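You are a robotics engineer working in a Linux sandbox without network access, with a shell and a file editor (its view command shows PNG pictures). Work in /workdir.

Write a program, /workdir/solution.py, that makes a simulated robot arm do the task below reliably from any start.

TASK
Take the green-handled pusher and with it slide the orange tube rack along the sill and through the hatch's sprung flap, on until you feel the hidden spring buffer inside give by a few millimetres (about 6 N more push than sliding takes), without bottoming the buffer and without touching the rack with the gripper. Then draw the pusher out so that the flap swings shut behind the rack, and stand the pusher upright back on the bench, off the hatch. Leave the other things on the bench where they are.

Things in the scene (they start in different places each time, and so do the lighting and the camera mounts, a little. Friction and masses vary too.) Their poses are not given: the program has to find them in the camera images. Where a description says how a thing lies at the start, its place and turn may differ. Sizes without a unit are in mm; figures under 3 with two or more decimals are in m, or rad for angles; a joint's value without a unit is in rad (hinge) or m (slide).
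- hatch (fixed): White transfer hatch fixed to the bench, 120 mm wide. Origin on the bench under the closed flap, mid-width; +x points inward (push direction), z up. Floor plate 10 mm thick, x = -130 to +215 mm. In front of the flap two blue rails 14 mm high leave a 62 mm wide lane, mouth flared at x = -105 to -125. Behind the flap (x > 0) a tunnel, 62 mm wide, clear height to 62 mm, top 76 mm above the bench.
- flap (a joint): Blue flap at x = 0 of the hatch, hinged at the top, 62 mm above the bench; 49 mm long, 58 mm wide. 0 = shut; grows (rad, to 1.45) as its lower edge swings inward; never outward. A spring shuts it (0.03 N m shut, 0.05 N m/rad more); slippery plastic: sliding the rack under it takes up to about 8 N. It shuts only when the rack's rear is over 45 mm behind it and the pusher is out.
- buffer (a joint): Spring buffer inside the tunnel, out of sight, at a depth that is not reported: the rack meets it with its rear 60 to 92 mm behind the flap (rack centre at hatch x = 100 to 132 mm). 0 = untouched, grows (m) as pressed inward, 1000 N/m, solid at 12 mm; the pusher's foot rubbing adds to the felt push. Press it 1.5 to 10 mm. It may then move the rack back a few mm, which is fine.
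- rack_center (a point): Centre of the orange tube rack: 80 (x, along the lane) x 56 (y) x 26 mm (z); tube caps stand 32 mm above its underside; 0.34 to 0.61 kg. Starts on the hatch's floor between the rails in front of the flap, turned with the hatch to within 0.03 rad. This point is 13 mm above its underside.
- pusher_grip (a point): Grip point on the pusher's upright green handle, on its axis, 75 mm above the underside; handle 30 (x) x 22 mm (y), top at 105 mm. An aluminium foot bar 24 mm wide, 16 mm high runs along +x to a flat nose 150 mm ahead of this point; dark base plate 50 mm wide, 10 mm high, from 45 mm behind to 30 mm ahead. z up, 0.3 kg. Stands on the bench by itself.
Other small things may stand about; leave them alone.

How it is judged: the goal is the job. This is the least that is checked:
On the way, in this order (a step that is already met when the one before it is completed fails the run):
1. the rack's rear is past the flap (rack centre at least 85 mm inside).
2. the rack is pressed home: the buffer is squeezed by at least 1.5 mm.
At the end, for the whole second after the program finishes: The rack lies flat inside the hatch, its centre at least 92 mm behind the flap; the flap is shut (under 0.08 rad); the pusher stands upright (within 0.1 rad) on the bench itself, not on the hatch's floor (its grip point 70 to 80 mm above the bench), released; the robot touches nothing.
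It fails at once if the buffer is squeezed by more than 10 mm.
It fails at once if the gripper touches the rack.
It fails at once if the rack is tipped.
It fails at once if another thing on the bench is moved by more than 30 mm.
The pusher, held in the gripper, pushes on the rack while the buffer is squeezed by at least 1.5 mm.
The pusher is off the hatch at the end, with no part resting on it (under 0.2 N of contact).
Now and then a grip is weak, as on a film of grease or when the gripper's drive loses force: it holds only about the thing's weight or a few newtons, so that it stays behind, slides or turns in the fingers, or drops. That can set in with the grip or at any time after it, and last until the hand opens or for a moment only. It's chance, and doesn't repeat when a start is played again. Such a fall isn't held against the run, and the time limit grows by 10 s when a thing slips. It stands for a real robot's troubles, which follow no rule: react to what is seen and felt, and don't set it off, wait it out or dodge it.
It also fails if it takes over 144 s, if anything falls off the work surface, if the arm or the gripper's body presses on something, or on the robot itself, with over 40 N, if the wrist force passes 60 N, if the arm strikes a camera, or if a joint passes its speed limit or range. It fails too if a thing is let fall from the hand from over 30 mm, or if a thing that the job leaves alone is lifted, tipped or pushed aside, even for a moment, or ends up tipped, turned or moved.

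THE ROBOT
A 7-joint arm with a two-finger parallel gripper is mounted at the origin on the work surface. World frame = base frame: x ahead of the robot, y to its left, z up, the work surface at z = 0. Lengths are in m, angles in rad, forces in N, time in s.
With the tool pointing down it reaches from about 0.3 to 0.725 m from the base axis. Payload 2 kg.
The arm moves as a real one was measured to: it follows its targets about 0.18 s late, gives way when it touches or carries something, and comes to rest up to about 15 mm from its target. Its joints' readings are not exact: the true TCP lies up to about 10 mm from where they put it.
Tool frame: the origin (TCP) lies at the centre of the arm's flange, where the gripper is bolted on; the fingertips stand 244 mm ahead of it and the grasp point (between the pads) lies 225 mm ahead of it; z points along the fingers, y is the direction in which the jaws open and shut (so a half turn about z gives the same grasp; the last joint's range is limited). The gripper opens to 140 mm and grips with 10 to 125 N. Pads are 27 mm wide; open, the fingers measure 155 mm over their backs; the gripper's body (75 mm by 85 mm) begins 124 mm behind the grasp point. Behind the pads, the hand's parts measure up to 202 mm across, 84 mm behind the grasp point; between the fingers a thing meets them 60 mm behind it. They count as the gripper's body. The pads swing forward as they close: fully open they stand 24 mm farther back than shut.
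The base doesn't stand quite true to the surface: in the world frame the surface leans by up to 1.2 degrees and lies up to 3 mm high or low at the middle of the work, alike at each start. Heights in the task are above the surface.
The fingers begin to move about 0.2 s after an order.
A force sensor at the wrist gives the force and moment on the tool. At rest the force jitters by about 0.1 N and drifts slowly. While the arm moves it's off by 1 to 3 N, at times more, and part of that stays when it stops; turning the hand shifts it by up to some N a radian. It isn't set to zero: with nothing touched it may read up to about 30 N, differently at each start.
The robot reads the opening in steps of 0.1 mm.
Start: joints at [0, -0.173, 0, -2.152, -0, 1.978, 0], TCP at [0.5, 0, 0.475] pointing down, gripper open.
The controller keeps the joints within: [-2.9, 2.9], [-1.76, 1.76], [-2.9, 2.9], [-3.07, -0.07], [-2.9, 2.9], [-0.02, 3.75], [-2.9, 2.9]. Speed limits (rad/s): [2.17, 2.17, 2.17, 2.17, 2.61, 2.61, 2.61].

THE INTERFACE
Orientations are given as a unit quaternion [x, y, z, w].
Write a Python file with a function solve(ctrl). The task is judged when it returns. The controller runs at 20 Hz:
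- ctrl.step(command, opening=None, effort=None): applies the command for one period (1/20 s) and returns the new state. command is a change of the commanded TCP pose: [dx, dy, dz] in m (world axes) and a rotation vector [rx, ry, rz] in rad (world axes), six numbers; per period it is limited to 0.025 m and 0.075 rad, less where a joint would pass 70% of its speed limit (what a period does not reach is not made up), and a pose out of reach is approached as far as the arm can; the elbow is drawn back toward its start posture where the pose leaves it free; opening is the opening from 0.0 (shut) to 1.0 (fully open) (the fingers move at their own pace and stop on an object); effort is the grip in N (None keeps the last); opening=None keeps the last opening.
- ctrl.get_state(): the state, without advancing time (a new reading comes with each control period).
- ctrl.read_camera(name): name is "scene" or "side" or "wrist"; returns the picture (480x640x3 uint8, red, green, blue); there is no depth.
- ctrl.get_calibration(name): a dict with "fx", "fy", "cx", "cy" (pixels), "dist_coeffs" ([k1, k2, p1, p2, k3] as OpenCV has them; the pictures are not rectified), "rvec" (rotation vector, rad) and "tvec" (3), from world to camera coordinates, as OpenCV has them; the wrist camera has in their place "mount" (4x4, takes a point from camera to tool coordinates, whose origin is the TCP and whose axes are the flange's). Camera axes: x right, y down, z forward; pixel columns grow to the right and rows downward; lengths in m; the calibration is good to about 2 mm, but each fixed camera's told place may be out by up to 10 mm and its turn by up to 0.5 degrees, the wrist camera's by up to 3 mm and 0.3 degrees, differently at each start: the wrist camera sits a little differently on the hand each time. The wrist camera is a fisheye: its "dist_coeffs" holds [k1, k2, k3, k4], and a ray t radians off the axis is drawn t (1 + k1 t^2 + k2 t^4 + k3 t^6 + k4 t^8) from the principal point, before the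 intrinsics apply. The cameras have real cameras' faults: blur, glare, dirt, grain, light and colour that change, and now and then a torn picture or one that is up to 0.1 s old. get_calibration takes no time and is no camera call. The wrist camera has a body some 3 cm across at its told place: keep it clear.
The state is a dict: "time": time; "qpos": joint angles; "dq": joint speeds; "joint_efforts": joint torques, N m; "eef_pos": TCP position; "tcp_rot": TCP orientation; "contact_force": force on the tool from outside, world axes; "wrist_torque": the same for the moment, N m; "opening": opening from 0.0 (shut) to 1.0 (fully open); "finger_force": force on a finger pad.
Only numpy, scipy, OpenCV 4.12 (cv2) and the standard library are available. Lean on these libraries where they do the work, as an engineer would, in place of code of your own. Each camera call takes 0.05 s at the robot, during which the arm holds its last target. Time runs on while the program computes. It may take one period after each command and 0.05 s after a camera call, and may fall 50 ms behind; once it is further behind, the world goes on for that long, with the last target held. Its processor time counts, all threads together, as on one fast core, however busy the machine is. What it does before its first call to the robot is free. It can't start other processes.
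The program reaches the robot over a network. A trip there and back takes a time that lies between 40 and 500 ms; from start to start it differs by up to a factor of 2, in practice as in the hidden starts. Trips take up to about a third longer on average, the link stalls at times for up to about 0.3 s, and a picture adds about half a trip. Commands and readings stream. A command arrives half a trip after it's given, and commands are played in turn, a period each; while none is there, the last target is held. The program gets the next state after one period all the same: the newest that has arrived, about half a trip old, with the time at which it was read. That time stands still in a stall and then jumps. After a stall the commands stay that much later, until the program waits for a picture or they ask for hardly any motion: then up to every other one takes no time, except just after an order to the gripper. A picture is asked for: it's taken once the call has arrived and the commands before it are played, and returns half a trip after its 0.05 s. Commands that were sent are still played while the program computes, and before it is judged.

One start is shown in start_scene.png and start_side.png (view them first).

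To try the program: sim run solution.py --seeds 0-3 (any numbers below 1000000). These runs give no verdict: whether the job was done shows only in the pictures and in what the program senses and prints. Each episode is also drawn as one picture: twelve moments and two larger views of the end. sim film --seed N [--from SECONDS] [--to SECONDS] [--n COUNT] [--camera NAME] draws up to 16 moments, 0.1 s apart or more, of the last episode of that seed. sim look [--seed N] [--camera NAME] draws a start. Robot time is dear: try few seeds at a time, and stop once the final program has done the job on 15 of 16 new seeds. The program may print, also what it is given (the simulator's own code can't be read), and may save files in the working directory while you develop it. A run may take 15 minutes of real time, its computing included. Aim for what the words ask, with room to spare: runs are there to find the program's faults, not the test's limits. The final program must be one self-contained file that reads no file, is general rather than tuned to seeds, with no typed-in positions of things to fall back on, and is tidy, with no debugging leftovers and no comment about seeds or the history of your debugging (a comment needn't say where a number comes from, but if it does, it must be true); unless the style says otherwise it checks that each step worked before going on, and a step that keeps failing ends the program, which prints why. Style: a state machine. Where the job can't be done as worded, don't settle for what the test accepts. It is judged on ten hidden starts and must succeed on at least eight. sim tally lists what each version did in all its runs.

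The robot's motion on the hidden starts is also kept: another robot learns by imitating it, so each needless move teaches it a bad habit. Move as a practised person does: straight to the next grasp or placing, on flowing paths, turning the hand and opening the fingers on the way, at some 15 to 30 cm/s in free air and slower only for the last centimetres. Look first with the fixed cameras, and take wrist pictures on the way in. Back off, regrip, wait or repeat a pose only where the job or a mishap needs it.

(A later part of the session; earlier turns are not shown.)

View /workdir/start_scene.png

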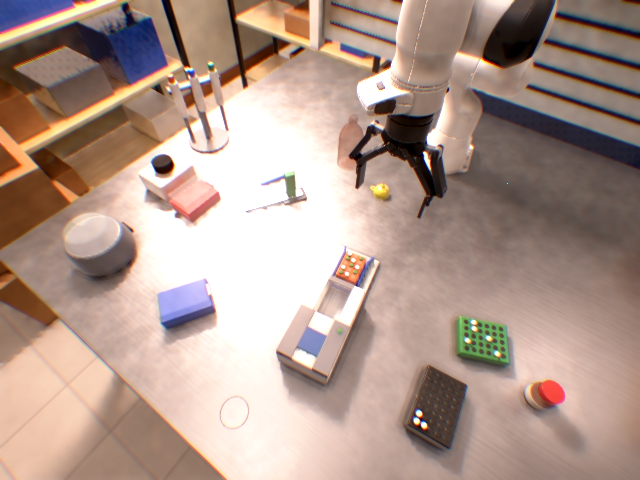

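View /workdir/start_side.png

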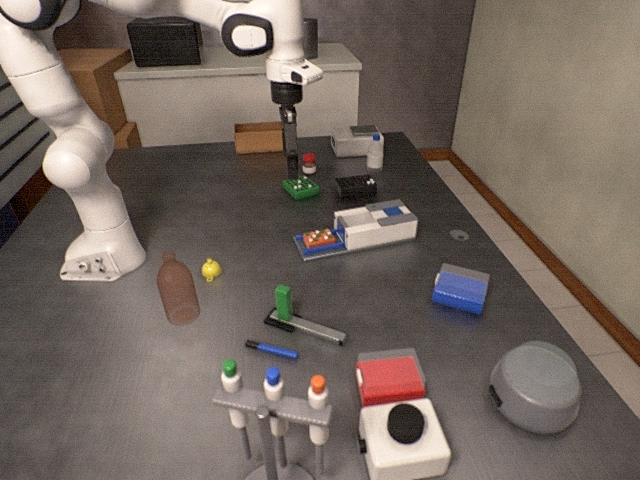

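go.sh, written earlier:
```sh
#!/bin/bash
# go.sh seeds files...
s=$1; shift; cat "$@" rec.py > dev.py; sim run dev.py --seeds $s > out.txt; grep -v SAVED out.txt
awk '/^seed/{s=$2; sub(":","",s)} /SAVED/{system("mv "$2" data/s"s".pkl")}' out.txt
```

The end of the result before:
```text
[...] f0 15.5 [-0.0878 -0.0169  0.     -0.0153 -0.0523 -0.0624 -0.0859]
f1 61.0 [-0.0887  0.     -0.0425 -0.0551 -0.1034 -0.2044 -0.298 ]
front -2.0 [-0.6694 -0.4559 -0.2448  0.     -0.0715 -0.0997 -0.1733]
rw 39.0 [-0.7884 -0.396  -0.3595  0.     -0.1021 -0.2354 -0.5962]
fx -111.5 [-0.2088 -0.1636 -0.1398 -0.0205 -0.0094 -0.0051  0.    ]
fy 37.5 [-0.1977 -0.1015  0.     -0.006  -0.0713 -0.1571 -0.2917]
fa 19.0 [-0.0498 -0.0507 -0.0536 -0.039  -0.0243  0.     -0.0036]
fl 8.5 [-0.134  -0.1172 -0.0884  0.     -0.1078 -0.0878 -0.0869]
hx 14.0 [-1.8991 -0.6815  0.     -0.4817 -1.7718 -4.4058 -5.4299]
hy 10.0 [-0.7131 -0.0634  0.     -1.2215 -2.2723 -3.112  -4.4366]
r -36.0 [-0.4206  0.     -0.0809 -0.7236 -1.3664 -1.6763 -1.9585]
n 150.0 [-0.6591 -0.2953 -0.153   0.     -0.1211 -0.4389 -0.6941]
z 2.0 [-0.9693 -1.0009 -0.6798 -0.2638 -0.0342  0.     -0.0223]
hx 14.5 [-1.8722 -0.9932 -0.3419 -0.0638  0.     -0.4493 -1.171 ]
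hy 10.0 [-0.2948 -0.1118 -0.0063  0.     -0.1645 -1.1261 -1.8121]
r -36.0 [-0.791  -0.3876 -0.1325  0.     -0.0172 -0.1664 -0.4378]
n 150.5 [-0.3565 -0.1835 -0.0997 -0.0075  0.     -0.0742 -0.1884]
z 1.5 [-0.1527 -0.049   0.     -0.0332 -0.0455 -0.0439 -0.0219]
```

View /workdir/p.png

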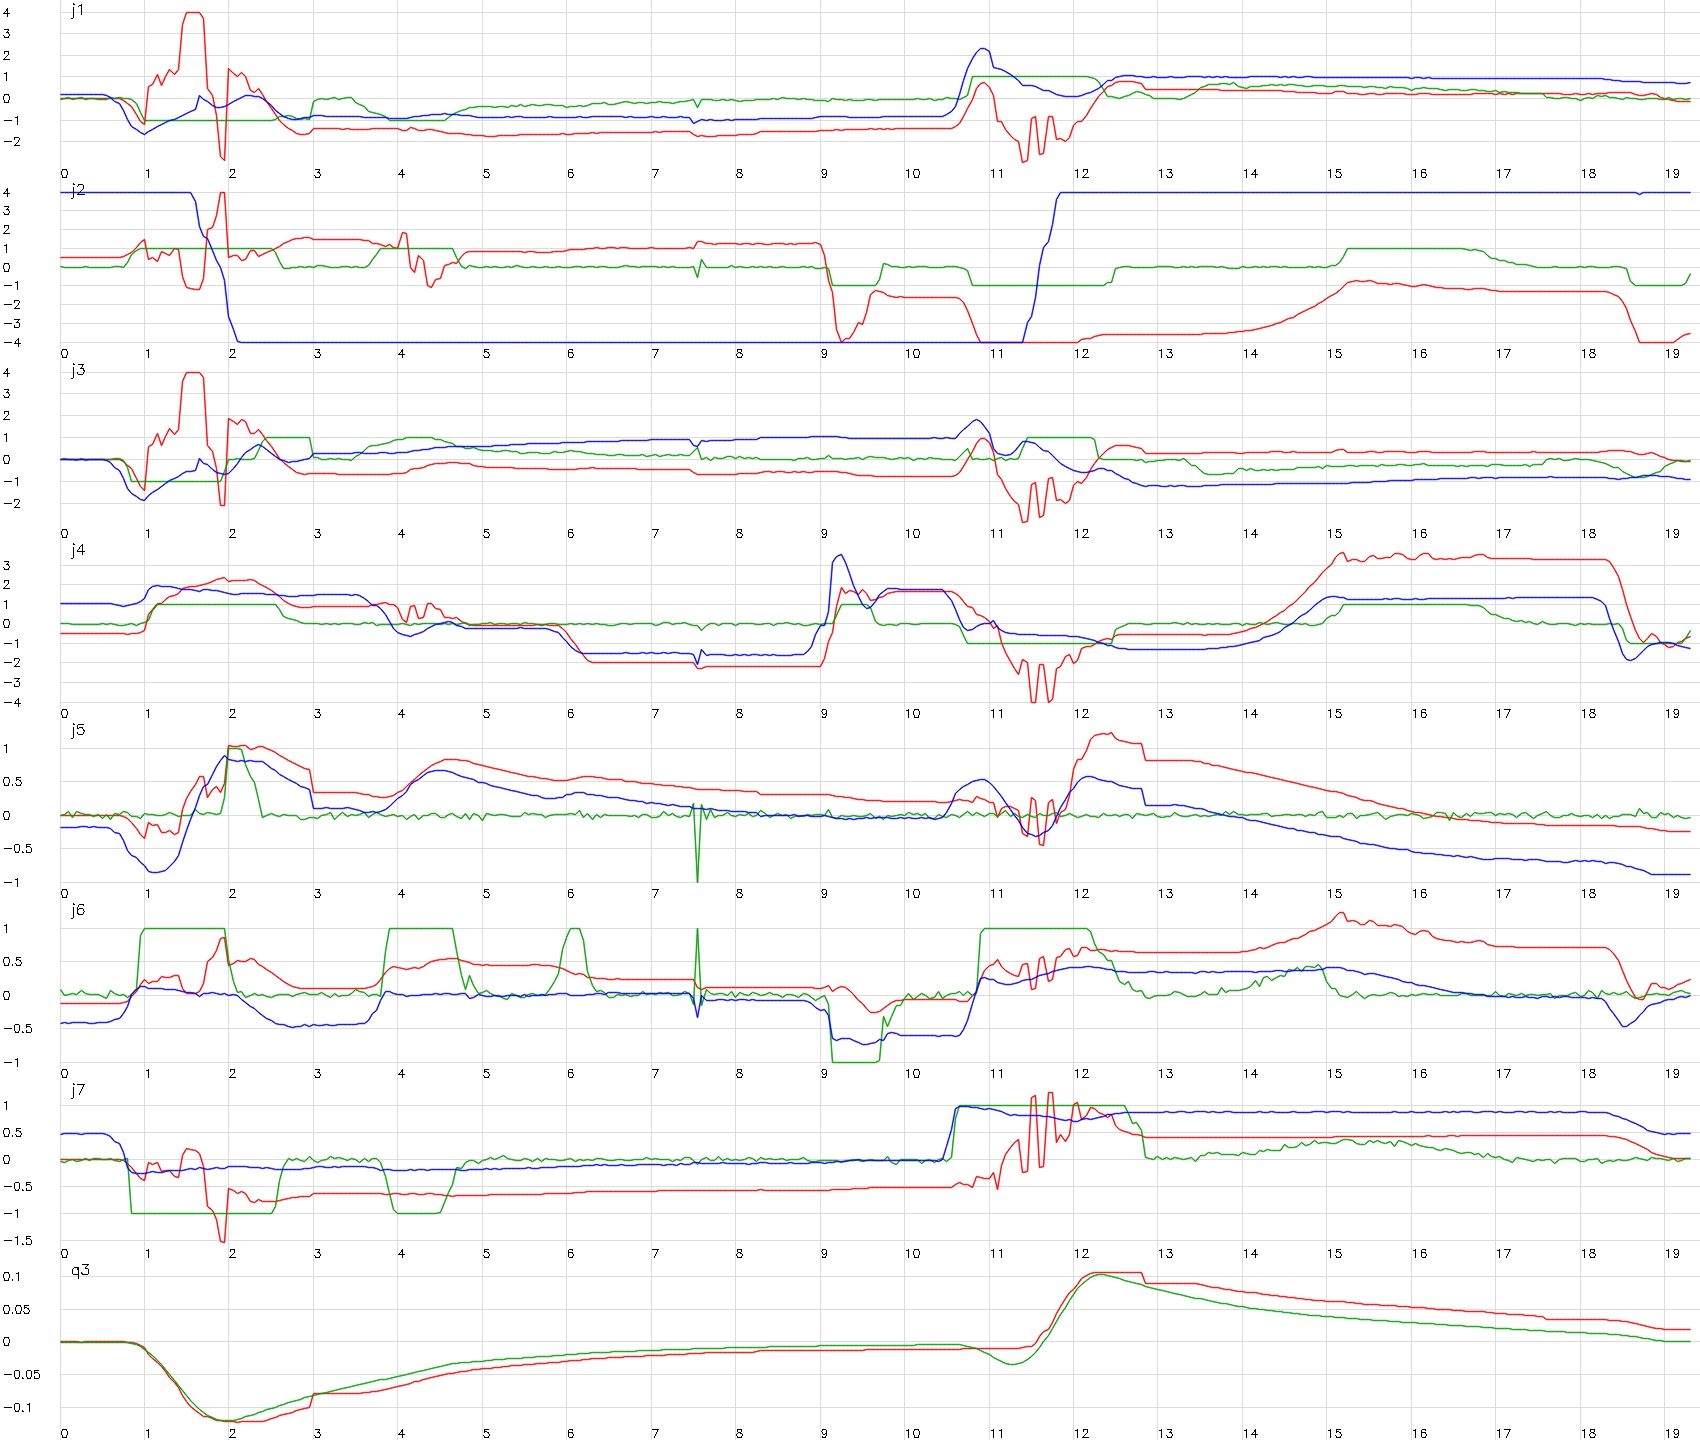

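```bash
cd /workdir; python3 - <<'E'
s=open('vis.py').read()
s=s.replace("from scipy.optimize import least_squares\n","from scipy.signal import convolve\n")
s='''"""Slides a tube rack through a hatch with a hand-held pusher, presses it home and puts the pusher back.

The fixed cameras find the pusher and the hatch roughly; box models fitted to the
wrist pictures give the exact poses. The jaws close along the pusher's length, so
the push bears squarely on a pad and the wrist camera sees the foot and the lane.
"""
from collections import Counter, deque

'''+s
s=s.replace("inv = np.linalg.inv\n\n","").replace("import numpy as np\n","import numpy as np\nfrom numpy.linalg import inv, norm\n").replace("np.linalg.norm","norm")
a=s.index("def hatch_boxes");b=s.index("PUSHER = Shape")
s=s[:a]+'''def hatch_boxes():
    boxes = [box(LIGHT, (-130, 215), (-60, 60), (0, 10)),
             box(LIGHT, (0, 215), (-31, 31), (68, 76)),
             box(BLUE, (-1.5, 1.5), (-29, 29), (15, 61))]
    for side in (-1, 1):
        flare = level_pose(np.array([-114, 38.5 * side, 17]) * MM, -0.4 * side)
        boxes += [box(LIGHT, (-2, 215), (31 * side, 60 * side), (10, 76)),
                  box(BLUE, (-105, -2), (31 * side, 39 * side), (10, 24)),
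                  (flare, np.array([10.5, 4, 7]) * MM, BLUE)]
    return boxes


# The handle's corners are rounded, so its outline is a little under its full size.
PUSHER_BOXES = [box(GREEN, (-14.5, 14.5), (-10.3, 10.3), (16, 105)),
                box(LIGHT, (-36, 150), (-12, 12), (1.5, 16)),
                box(DARK, (-45, 30), (-25, 25), (0, 10))]
'''+s[b:]
s=s.replace("[-50, 0, 23]","[-54, 0, 23]")
# fit in the shape's own axes
s=s.replace("(shift and turn in world axes)","(shift and turn in its own axes)")
s=s.replace("    place, slack = guess, np.asarray(slack)\n","    place, change, slack = guess, np.zeros(6), np.asarray(slack)\n\n    def changed(amounts):\n        return guess @ pose(*np.split(amounts * slack, 2))\n\n")
s=s.replace("apply(moved(place, 1e-4 * axis), points)","apply(changed(change + 0.01 * axis), points)").replace(".T / 1e-4",".T / 0.01").replace("jacobian[good] * slack","jacobian[good]").replace("jacobian[good] @ difference(place, guess)","jacobian[good] @ change").replace("        change = difference(place, guess) / slack\n","").replace("moved(guess, change * slack)","changed(change)").replace("/ scale) ** 2) ** 2","/ scale) ** 2)")
# occlusion mask
s=s.replace('''        inside = np.all((pixels > 4) & (pixels < np.array(view.image.shape[1::-1]) - 5), axis=1)
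        return points[inside], pixels[inside], normals[inside], sides[inside]''','''        shown = view.shows(pixels)
        return points[shown], pixels[shown], normals[shown], sides[shown]''')
s=s.replace('''        self.centre = self.pose[:3, 3]
''','''        self.centre = self.pose[:3, 3]
        self.clear = np.zeros(image.shape[:2], np.uint8)
        self.clear[4:-4, 4:-4] = 1
''').replace('''    def plan(''','''    def shows(self, pixels):
        return map_coordinates(self.clear, pixels.T[::-1], order=0) > 0

    def hide(self, points):
        """Leaves the part of the picture that these points span out of later fits."""
        hull = cv2.convexHull(self.project(points).astype(np.int32))
        cv2.fillConvexPoly(self.clear, hull, 0)
        cv2.polylines(self.clear, [hull], True, 0, 7)

    def plan(''')
open('vis.py','w').write(s)
E
cat > job.py <<'E'

# ---------------------------------------------------------------- the arm

PERIOD = 0.05
FAST, TURN_RATE = 0.25, 1.15  # m/s and rad/s in free air
MAX_WIDTH = 140 * MM
GRASP_HEIGHT = 68 * MM  # of the grasp point above the pusher's underside
# The hand frame has z up and its origin where the underside of the held pusher is.
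HAND = pose((0, 0, 0.225 + GRASP_HEIGHT), (np.pi, 0, 0))

# Modified Denavit-Hartenberg links (a, d, alpha in quarter turns) and a rough
# model of how the arm yields, used to lead its targets against friction and load.
LINKS = [(0, 0.333, 0), (0, 0, -1), (0, 0.316, 1), (0.0825, 0, 1), (-0.0825, 0.384, -1), (0, 0, 1), (0.088, 0.107, 1)]
JOINT_STIFFNESS = np.diag([40, 30, 50, 25, 35, 25, 10])
TOOL_STIFFNESS = np.diag([750, 750, 750, 15, 15, 15])
JOINT_FRICTION = np.array([0.5, 1.0, 0.3, 1.3, 0.0, 0.25, 0.4])


def tool_jacobian(joints):
    frames = [np.eye(4)]
    for (a, d, alpha), angle in zip(LINKS, joints):
        frames.append(frames[-1] @ pose((a, 0, 0), (alpha * np.pi / 2, 0, 0)) @ level_pose((0, 0, d), angle))
    axes, origins = np.array(frames)[1:, :3, 2], np.array(frames)[1:, :3, 3]
    return np.c_[np.cross(axes, origins[-1] - origins), axes].T


def to_vector(matrix):
    return np.r_[matrix[:3, 3], Rotation.from_matrix(matrix[:3, :3]).as_euler("xyz")]


def from_vector(vector):
    return pose(vector[:3], Rotation.from_euler("xyz", vector[3:]).as_rotvec())


def raised(matrix, height):
    return pose((0, 0, height)) @ matrix


class Arm:
    """Streams smooth hand paths and trims out the compliant arm's tracking error."""

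    def __init__(self, ctrl):
        self.ctrl = ctrl
        self.state = ctrl.get_state()
        self.commanded = self.tool
        self.target = self.hand
        self.lag = 14  # periods from a command to its effect in the readings
        self.past_targets = deque([self.target] * 30, maxlen=30)
        self.forces = deque([self.state["contact_force"]], maxlen=3)
        self.joint_senses = np.zeros(7)
        self.lead = np.zeros(6)
        self.trim = np.zeros(6)
        self.load = 0.0
        self.finger_order = {}

    @property
    def tool(self):
        return pose(self.state["eef_pos"], Rotation.from_quat(self.state["tcp_rot"]).as_rotvec())

    @property
    def hand(self):
        return self.tool @ HAND

    @property
    def width(self):
        return self.state["opening"] * MAX_WIDTH

    @property
    def force(self):
        return np.mean(self.forces, axis=0)

    def set_fingers(self, width, effort=None):
        self.finger_order = {"opening": width / MAX_WIDTH, "effort": effort}

    def correct(self, gain, yielding=None):
        """Moves the trim against the tracking error, except along a direction of contact."""
        then = [self.past_targets[-self.lag + offset] for offset in range(-3, 4)]
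        scale, hand = np.repeat([1, 0.2], 3), self.hand
        error = min((difference(target, hand) for target in then), key=lambda e: norm(e * scale))
        speed = norm(difference(then[-1], then[0]) * scale) / (6 * PERIOD)
        # The wrist sticks in roll about the line from the base: a trim there would only wind up.
        outward = np.r_[hand[:2, 3], 0] / norm(hand[:2, 3])
        error[3:] -= outward * (error[3:] @ outward)
        if yielding is not None:
            error[:3] -= yielding * (error[:3] @ yielding)
        limit = np.repeat([0.025, 0.08], 3)
        self.trim = np.clip(self.trim + gain * error / (1 + (speed / 0.1) ** 4), -limit, limit)

    def step(self, target, yielding=None):
        jacobian = tool_jacobian(self.state["qpos"])
        joint_steps = np.linalg.pinv(jacobian) @ difference(target @ inv(HAND), self.target @ inv(HAND))
        self.joint_senses = np.clip(self.joint_senses + joint_steps / 0.004, -1, 1)
        torques = JOINT_FRICTION * self.joint_senses + jacobian[2] * self.load
        stiffness = JOINT_STIFFNESS + jacobian.T @ TOOL_STIFFNESS @ jacobian
        self.lead += 0.3 * (jacobian @ np.linalg.solve(stiffness, torques) - self.lead)
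        self.correct(0.8 * PERIOD, yielding)
        self.target = target
        self.past_targets.append(target)
        command = difference(moved(moved(target, self.trim) @ inv(HAND), self.lead), self.commanded)
        command /= max(1, norm(command[:3]) / 0.02, norm(command[3:]) / 0.07)
        self.commanded = moved(self.commanded, command)
        self.state = self.ctrl.step(command, **self.finger_order)
        self.finger_order = {}
        self.forces.append(self.state["contact_force"])

    def path(self, *legs):
        """One target per period along legs of (hand pose, speed), with the corners rounded."""
        start = here = to_vector(self.target)
        steps = []
        for place, speed in legs:
            change = to_vector(place) - here
            count = int(max(norm(change[:3]) / speed, norm(change[3:]) / TURN_RATE) / PERIOD) + 1
            steps += [change / count] * count
            here = here + change
        window = np.hanning(12)[1:-1, None]
        return [from_vector(vector) for vector in start + np.cumsum(convolve(steps, window / window.sum()), axis=0)]

    def pause(self, seconds):
        return [self.target] * round(seconds / PERIOD)

    def follow(self, targets):
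        for target in targets:
            self.step(target)

    def picture(self, camera):
        image = self.ctrl.read_camera(camera)
        self.state = self.ctrl.get_state()
        self.past_targets.extend([self.target] * self.past_targets.maxlen)
        self.forces.extend([self.state["contact_force"]] * self.forces.maxlen)
        return View(image, self.ctrl.get_calibration(camera), self.tool)

    def fixed_views(self):
        """Pictures from both fixed cameras. The second one's duration tells the link's delay."""
        scene = self.picture("scene")
        start = self.state["time"]
        side = self.picture("side")
        trip = (self.state["time"] - start - PERIOD) / 1.5
        self.lag = round((np.clip(trip, 0.04, 0.55) + 0.26) / PERIOD)
        return [scene, side]

    def wrist_view(self):
        self.follow(self.pause(0.25))
        view = self.picture("wrist")
        self.correct(0.5)
        return view


# ---------------------------------------------------------------- the job

UP = np.array([0.0, 0.0, 1.0])
NOSE = 150 * MM
HANDLE_WIDTH, OPEN_WIDTH = 30 * MM, 70 * MM
GRIP_FORCE, PUSHER_WEIGHT = 100.0, 3.0
ABOVE_HANDLE = 80 * MM  # rise that takes the fingertips clear of the handle
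# Heights of the pusher's underside above the bench.
CARRY_HEIGHT, MOUTH_HEIGHT, LANE_HEIGHT = 90 * MM, 42 * MM, 19 * MM
# Depths of the pusher's nose along the hatch's x axis.
MOUTH_DEPTH, CLEAR_DEPTH, FEEL_DEPTH = -120 * MM, -45 * MM, 48 * MM
BUFFER_DEPTHS = (60 * MM, 92 * MM)
SLIDE_SPEED, FEEL_SPEED = 0.06, 0.012
PRESS_FORCE = 4.5  # the commands under way by then add the rest of about 6 N
JAM_FORCE = 18.0
GOOD_FIT = 0.4
MAX_VISITS = 5


class Slipped(Exception):
    """The fingers no longer have the handle squarely between them."""


class Job:
    """The state machine. Each state is a method that returns the next state, or None when done."""

    def __init__(self, ctrl):
        self.arm = Arm(ctrl)
        self.hatch = None
        self.pusher = None  # where it was last seen standing
        self.home = None  # where it stood at the start
        self.seat = None  # its intended pose in the hand
        self.held = None  # its measured pose in the hand
        self.rack_rear = None  # depth, known once the wrist camera has seen the hatch
        self.free_force = None
        self.entered = self.pressed = self.flap_shut = False
        self.trouble = None

    def run(self):
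        state, visits = self.survey, Counter()
        while state:
            visits[state] += 1
            if visits[state] > MAX_VISITS:
                print(f"Giving up before '{state.__name__}': {self.trouble}.")
                return
            note(self, state.__name__)
            try:
                state = state()
            except Slipped:
                state = self.after("the pusher slipped in the fingers", self.recover)

    def after(self, trouble, state):
        print(f"{self.arm.state['time']:.1f} s: {trouble}.")
        self.trouble = trouble
        return state

    # Helpers

    def holding(self, targets, yielding=None):
        """Follows the targets with the pusher in hand, handing back control after each period."""
        for target in targets:
            self.arm.step(target, yielding)
            note(self)
            if abs(self.arm.width - HANDLE_WIDTH) > 5 * MM:
                raise Slipped
            yield

    def carrying(self, *legs):
        """The hand's path for legs of (pusher pose, speed)."""
        return self.arm.path(*[(place @ inv(self.held), speed) for place, speed in legs])

    def carry(self, *legs):
        for _ in self.holding(self.carrying(*legs)):
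            pass

    def lifted(self):
        """The held pusher, level, at carrying height straight above where it is."""
        here = self.arm.target @ self.held
        return level_pose((*here[:2, 3], CARRY_HEIGHT), yaw_of(here))

    def lane(self, depth, height=LANE_HEIGHT):
        return self.hatch @ pose((depth - NOSE, 0, height))

    def nose(self):
        """The held pusher's nose in the hatch's frame."""
        return apply(inv(self.hatch) @ self.arm.hand @ self.held, (NOSE, 0, 0))

    def in_lane(self):
        depth, aside, _ = self.nose()
        return self.entered and depth > MOUTH_DEPTH and abs(aside) < 30 * MM

    def push_force(self):
        return (self.free_force - self.arm.force) @ self.hatch[:3, 0]

    def check_hold(self, view):
        """Measures the pusher's pose in the hand. False if it has shifted there."""
        expected = self.arm.hand @ self.held
        guesses = [expected @ pose((0, 0, -drop * MM)) for drop in (0, 12, 25, 40)]
        seen, score = best_fit(PUSHER, view, guesses, (0.003, 0.005, 0.004, 0.03, 0.005, 0.01), (16, 8, 5, 3))
        shift = difference(seen, expected)
        print('  hold', to_vector(inv(expected) @ seen), to_vector(inv(self.seat) @ inv(self.arm.hand) @ seen), score); shot(view, PUSHER, seen)
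        if score < GOOD_FIT:
            return False
        self.held = inv(self.arm.hand) @ seen
        return norm(shift[:3]) < 10 * MM and norm(shift[3:]) < 0.08

    def lower_until_borne(self, *legs):
        """Follows the legs, then feels on downward. True once something bears the pusher."""
        last = legs[-1][0]
        hanging = []
        for _ in self.holding(self.carrying(*legs, (raised(last, -60 * MM), 0.02)), UP):
            if (self.arm.hand @ self.held)[2, 3] > last[2, 3] + 5 * MM or len(hanging) < 5:
                hanging.append(self.arm.force[2])
            elif self.arm.force[2] - np.median(hanging[-30:]) > 0.8 * PUSHER_WEIGHT:
                return True
        return False

    def let_go(self):
        self.arm.load = 0.0
        self.arm.set_fingers(OPEN_WIDTH)
        for target in self.arm.pause(2.0):
            self.arm.step(target, UP)
            note(self)
            if self.arm.width > HANDLE_WIDTH + 8 * MM:
                return True
        return False

    # States

    def survey(self):
        views = self.arm.fixed_views()
        self.pusher = find_pusher(views)
        if self.rack_rear is None:
            self.hatch = find_hatch(views)
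        if self.pusher is None or self.hatch is None:
            return self.after("the fixed cameras do not show both the pusher and the hatch", self.survey)
        self.seat = level_pose((0, 0, 0), np.copysign(np.pi / 2, -turn_to_lane(self.pusher, self.lane(MOUTH_DEPTH))))
        return self.approach

    def approach(self):
        above = raised(self.pusher @ inv(self.seat), ABOVE_HANDLE)
        self.arm.set_fingers(OPEN_WIDTH)
        self.arm.follow(self.arm.path((above, FAST)))
        return self.sight_pusher

    def sight_pusher(self):
        view = self.arm.wrist_view()
        seen, score = best_fit(PUSHER, view, [self.pusher], (0.015, 0.015, 0.008, 0.012, 0.012, 0.06), (30, 16, 8, 5, 3))
        print('  sight', difference(seen, self.pusher), to_vector(seen), score); shot(view, PUSHER, seen)
        if score < GOOD_FIT:
            return self.after("the wrist camera does not show the pusher where expected", self.survey)
        self.pusher = seen
        if self.home is None:
            self.home = level_pose(seen[:3, 3], yaw_of(seen))
        return self.grasp

    def grasp(self):
        arm = self.arm
        goal = self.pusher @ inv(self.seat)
        over = goal @ pose((0, 0, np.clip(arm.target[2, 3] - goal[2, 3], 0, 20 * MM)))
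        arm.follow(arm.path((over, 0.16), (goal, 0.07)))
        arm.set_fingers(0, GRIP_FORCE)
        for target in arm.pause(2.0):
            arm.step(target)
            if arm.width < HANDLE_WIDTH + 4 * MM and arm.state["finger_force"] > 0:
                break
        # The pads centre and square the handle; it keeps its height, its side offset and its roll.
        offset = to_vector(inv(arm.hand @ self.seat) @ self.pusher)
        print('  grasp', offset, arm.width, arm.state['finger_force'])
        if abs(arm.width - HANDLE_WIDTH) > 4 * MM or abs(offset[1]) > 10 * MM:
            self.let_go()
            return self.after("the fingers did not close squarely on the handle", self.sight_pusher)
        self.held = self.seat @ from_vector(offset * (0, 1, 1, 1, 0, 0))
        arm.load = PUSHER_WEIGHT
        if self.flap_shut:
            return self.put_back
        return self.withdraw if self.pressed else self.bring

    def bring(self):
        if self.in_lane():
            self.carry((self.lane(self.nose()[0] - 5 * MM), 0.05))
        else:
            self.carry((self.lifted(), 0.2), (self.lane(MOUTH_DEPTH, CARRY_HEIGHT), FAST),
                       (self.lane(MOUTH_DEPTH, MOUTH_HEIGHT), 0.12))
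        return self.align

    def align(self):
        view = self.arm.wrist_view()
        if not self.check_hold(view):
            raise Slipped
        if not self.entered:
            view.hide(apply(self.arm.hand @ self.held, FOOT.points))
            hatch, rack, score = sight_hatch(view, self.hatch)
            print('  hatch', difference(hatch, self.hatch), to_vector(hatch), to_vector(rack), score); shot(view, hatch_shape(rack), hatch)
            if score < GOOD_FIT:
                return self.after("the wrist camera does not show the hatch where expected", self.align)
            self.hatch, self.rack_rear = hatch, rack[0, 3] - RACK.halves[0, 0]
            self.free_force = self.arm.force
        return self.push

    def push(self):
        """Slides the rack in and feels for the buffer: a steep rise over the force of sliding."""
        self.entered = True
        behind = min(self.rack_rear - 12 * MM, self.nose()[0] + 15 * MM)
        path = self.carrying((self.lane(behind), 0.06), (self.lane(self.rack_rear), 0.035),
                             (self.lane(max(FEEL_DEPTH, self.rack_rear)), SLIDE_SPEED),
                             (self.lane(BUFFER_DEPTHS[1] + 60 * MM), FEEL_SPEED))
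        felt = []
        for _ in self.holding(path, self.hatch[:3, 0]):
            depth, force = self.nose()[0], self.push_force()
            self.rack_rear = max(self.rack_rear, depth)
            if force > JAM_FORCE or depth > BUFFER_DEPTHS[1] + 12 * MM:
                break
            if depth > FEEL_DEPTH:
                felt.append((depth, force))
                sliding = [f for d, f in felt if depth - 16 * MM < d < depth - 6 * MM]
                if sliding and depth > BUFFER_DEPTHS[0] - 2 * MM and force - np.median(sliding) > PRESS_FORCE:
                    print('  press', depth, force, np.median(sliding))
                    self.pressed = True
                    return self.withdraw
        return self.after("the push ended without the feel of the buffer", None)

    def withdraw(self):
        self.carry((self.lane(CLEAR_DEPTH), 0.12))
        view = self.arm.wrist_view()
        firm = self.check_hold(view)
        self.flap_shut = flap_is_shut(view, self.hatch)
        if not firm:
            raise Slipped
        return self.put_back

    def put_back(self):
        if not self.lower_until_borne((self.lifted(), 0.2), (raised(self.home, CARRY_HEIGHT), FAST),
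                                      (raised(self.home, 10 * MM), 0.15)):
            return self.after("the pusher did not meet the bench", self.put_back)
        self.pusher = self.arm.hand @ self.held
        print('  placed', difference(self.pusher, self.home))
        return self.release

    def release(self):
        if not self.let_go():
            return self.after("the fingers did not open", self.release)
        self.arm.follow(self.arm.path((raised(self.pusher @ inv(self.held), ABOVE_HANDLE), 0.18)))
        view = self.arm.wrist_view()
        seen, score = best_fit(PUSHER, view, [self.pusher], (0.015, 0.015, 0.008, 0.03, 0.03, 0.06), (30, 16, 8, 5, 3))
        print('  final', difference(seen, self.home), score); shot(view, PUSHER, seen)
        return None

    def recover(self):
        self.arm.follow(self.arm.pause(1)); self.arm.fixed_views(); self.arm.wrist_view()
        return None


def turn_to_lane(pusher, lane):
    """The turn that lines the pusher up; near a half turn, the way in which its nose trails."""
    turn = wrap(yaw_of(lane) - yaw_of(pusher))
    nose_leads = turn * pusher[:2, 1] @ (lane[:2, 3] - pusher[:2, 3]) > 0
    return turn - np.copysign(2 * np.pi, turn) if abs(turn) > 2.9 and nose_leads else turn


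def best_fit(shape, view, guesses, slack, reaches):
    """The best of the fits from several guesses, and its score."""
    fits = [fit(shape, [view], guess, slack, reaches) for guess in guesses]
    scores = [edge_score(shape, [view], place) for place in fits]
    best = np.argmax(np.array(scores) > max(scores) - 0.02)
    return fits[best], scores[best]


FOOT = Shape(PUSHER_BOXES[1:2], 20 * MM)


def sight_hatch(view, rough):
    """The hatch's pose from a wrist picture, the rack's pose in it, and the score."""
    rack = fit(RACK, [view], rough @ RACK_START, (0.02, 0.02, 0.002, 0.002, 0.002, 0.06), (36, 20, 10, 5))
    guesses = [rack @ inv(RACK_START) @ pose((shift * MM, 0, 0)) for shift in (0, -7, 7)]
    results = []
    for hatch in guesses:
        hatch = fit(hatch_shape(inv(hatch) @ rack, False), [view], hatch, (0.006, 0.005, 0.005, 0.008, 0.006, 0.03), (10, 6, 4, 3))
        on_floor = level_pose((*(inv(hatch) @ rack)[:2, 3], RACK_START[2, 3]), 0)
        inside = inv(hatch) @ fit(RACK, [view], hatch @ on_floor, (0.006, 0.004, 1e-4, 1e-4, 1e-4, 0.03), (10, 5, 3))
        results.append((hatch, inside, edge_score(hatch_shape(inside), [view], hatch)))
    return max(results, key=lambda result: result[2])


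def flap_is_shut(view, hatch):
    return True


def note(job, name=None):
    np.set_printoptions(precision=4, suppress=True, linewidth=200)
    if name: print('%.1f' % job.arm.state['time'], name); job.name = name
    else: REC.notes.append(('s', job.name, job.arm.state, job.arm.target, job.held, job.hatch, job.arm.trim, job.free_force))


def shot(view, shape, place):
    REC.notes.append(('p', len(REC.pics) - 1, shape.edges(view, place)[1], place))


def solve(ctrl):
    cv2.setNumThreads(1)
    Job(ctrl).run()
E
python3 - <<'E'
s=open('/workdir/vis.py').read()
s=s.replace("def __init__(self, boxes, spacing=5 * MM):\n","def __init__(self, boxes, spacing=5 * MM, screens=()):\n        \"\"\"Screens are boxes that hide edges but have none of their own.\"\"\"\n        solids = [*boxes, *screens]\n")
s=s.replace("_, _ in boxes])","_, _ in solids])").replace("half, _ in boxes])","half, _ in solids])").replace("colour in boxes])","colour in solids])")
s=s.replace("def hatch_shape(rack):","def hatch_shape(rack, rack_edges=True):").replace("    return Shape(hatch_boxes() + [(rack, RACK.halves[0], ORANGE)])","    racks = [(rack, RACK.halves[0], ORANGE)]\n    return Shape(hatch_boxes() + racks) if rack_edges else Shape(hatch_boxes(), screens=racks)")
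open('/workdir/vis.py','w').write(s)
E
cat > an.py <<'E'
from vis import *; import off,sys
def vec(m): return np.r_[m[:3,3],Rotation.from_matrix(m[:3,:3]).as_euler('xyz')]
ims=[];pl=[]
for s in sys.argv[1:]:
    log,pics,N=off.load(s)
    for i,p in enumerate(pics):
        if i<2: continue
        im=p[2][...,::-1].copy()
        for n in N:
            if n[0]=='p' and n[1]==i:
                for q in n[2]: cv2.circle(im,tuple(int(a) for a in np.round(q*16)),4,(0,255,255),-1,cv2.LINE_AA,4)
        ims.append(im[130:400,170:])
    ims+=[ims[0]*0]*(-len(ims)%4)
    R=[n for n in N if n[0]=='s' and n[1] in ('push','withdraw','press')]
    if not R: continue
    t=[n[2]['time'] for n in R];P=[inv(n[5])@off.tool_of(n[2])@pose((0,0,.293),(np.pi,0,0))@n[4] for n in R]
    no=np.array([apply(p,(.15,0,0)) for p in P])*1e3;ba=np.array([apply(p,(.03,0,0)) for p in P])*1e3
    tg=np.array([apply(inv(n[5])@n[3]@n[4],(.15,0,0)) for n in R])*1e3
    F=[(n[2]['contact_force']-n[7])@n[5][:3,:3] for n in R]
    pl.append(off.plot(t,[('s%s nose x, target'%s,np.c_[no[:,0],tg[:,0]]),('y nose, base',np.c_[no[:,1],ba[:,1]].clip(-10,10)),('z nose, base',np.c_[no[:,2],ba[:,2]].clip(0,30)),('rpy',[vec(p)[3:] for p in P]),('F',F)],W=1900//min(2,len(sys.argv)-1),H=150 if len(sys.argv)>3 else 240,ret=True))
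off.sheet(ims,4)
if pl: off.sheet(pl,min(2,len(pl)),'p.png')
E
./go.sh 1-2 vis.py job.py; python3 an.py 1 2
```

View /workdir/p.png

View /workdir/t.png

```text
seed 1: ran (12.53 s, 0.35 s of it while the program computed)
  peaks (forces smoothed over 0.04 s; joint_speed as a share of its limit): {'wrist_N': 7.01, 'joint_speed': 0.5}
  printed:
    0.0 survey
    1.1 approach
    3.1 sight_pusher
      sight [ 0.0054 -0.0037  0.0011 -0.0125 -0.0002  0.0016] [ 0.6077 -0.227   0.0011  0.0068  0.0105  2.1628] 0.7101115700234564
    4.1 grasp
      grasp [-0.0016  0.004  -0.0002 -0.004  -0.0023 -0.0032] 0.029400000000000003 30.379195511341095
    6.2 bring
    7.4 s: the pusher slipped in the fingers.
    7.4 recover
seed 2: ran (20.14 s, 1.69 s of it while the program computed)
  peaks (forces smoothed over 0.04 s; joint_speed as a share of its limit): {'wrist_N': 1.63, 'joint_speed': 0.22}
  printed:
    0.0 survey
    1.4 approach
    3.0 sight_pusher
      sight [ 0.0018 -0.0201 -0.009   0.0049  0.0032 -0.1276] [ 0.5104 -0.1925 -0.009  -0.0058  0.0006 -2.5252] 0.3914598529848857
    4.1 s: the wrist camera does not show the pusher where expected.
    4.1 survey
    5.7 approach
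    6.6 sight_pusher
      sight [ 0.0018 -0.0191 -0.0089  0.0007  0.0052 -0.1516] [ 0.5094 -0.1918 -0.0089 -0.0038 -0.0036 -2.5502] 0.3364794191259828
    7.6 s: the wrist camera does not show the pusher where expected.
    7.6 survey
    9.4 approach
    10.2 sight_pusher
      sight [ 0.0018 -0.0199 -0.0071  0.0011  0.0053 -0.1491] [ 0.5096 -0.1926 -0.0071 -0.0041 -0.0034 -2.5475] 0.37670597708756837
    11.3 s: the wrist camera does not show the pusher where expected.
    11.3 survey
    12.9 approach
    13.8 sight_pusher
      sight [ 0.0015 -0.0201 -0.0106 -0.      0.0063 -0.1436] [ 0.5093 -0.1927 -0.0106 -0.0039 -0.0049 -2.5407] 0.3643064323702448
    14.9 s: the wrist camera does not show the pusher where expected.
    14.9 survey
    16.6 approach
    17.4 sight_pusher
      sight [ 0.0016 -0.0196 -0.0058  0.0027  0.0062 -0.1393] [ 0.5092 -0.1923 -0.0058 -0.006  -0.0031 -2.5365] 0.38554150080409266
    18.6 s: the wrist camera does not show the pusher where expected.
    Giving up before 'survey': the wrist camera does not show the pusher where expected.
seed 1 drawn, picture: /workdir/pics/film_29_1.png
seed 2 drawn, picture: /workdir/pics/film_29_2.png
2 run
```

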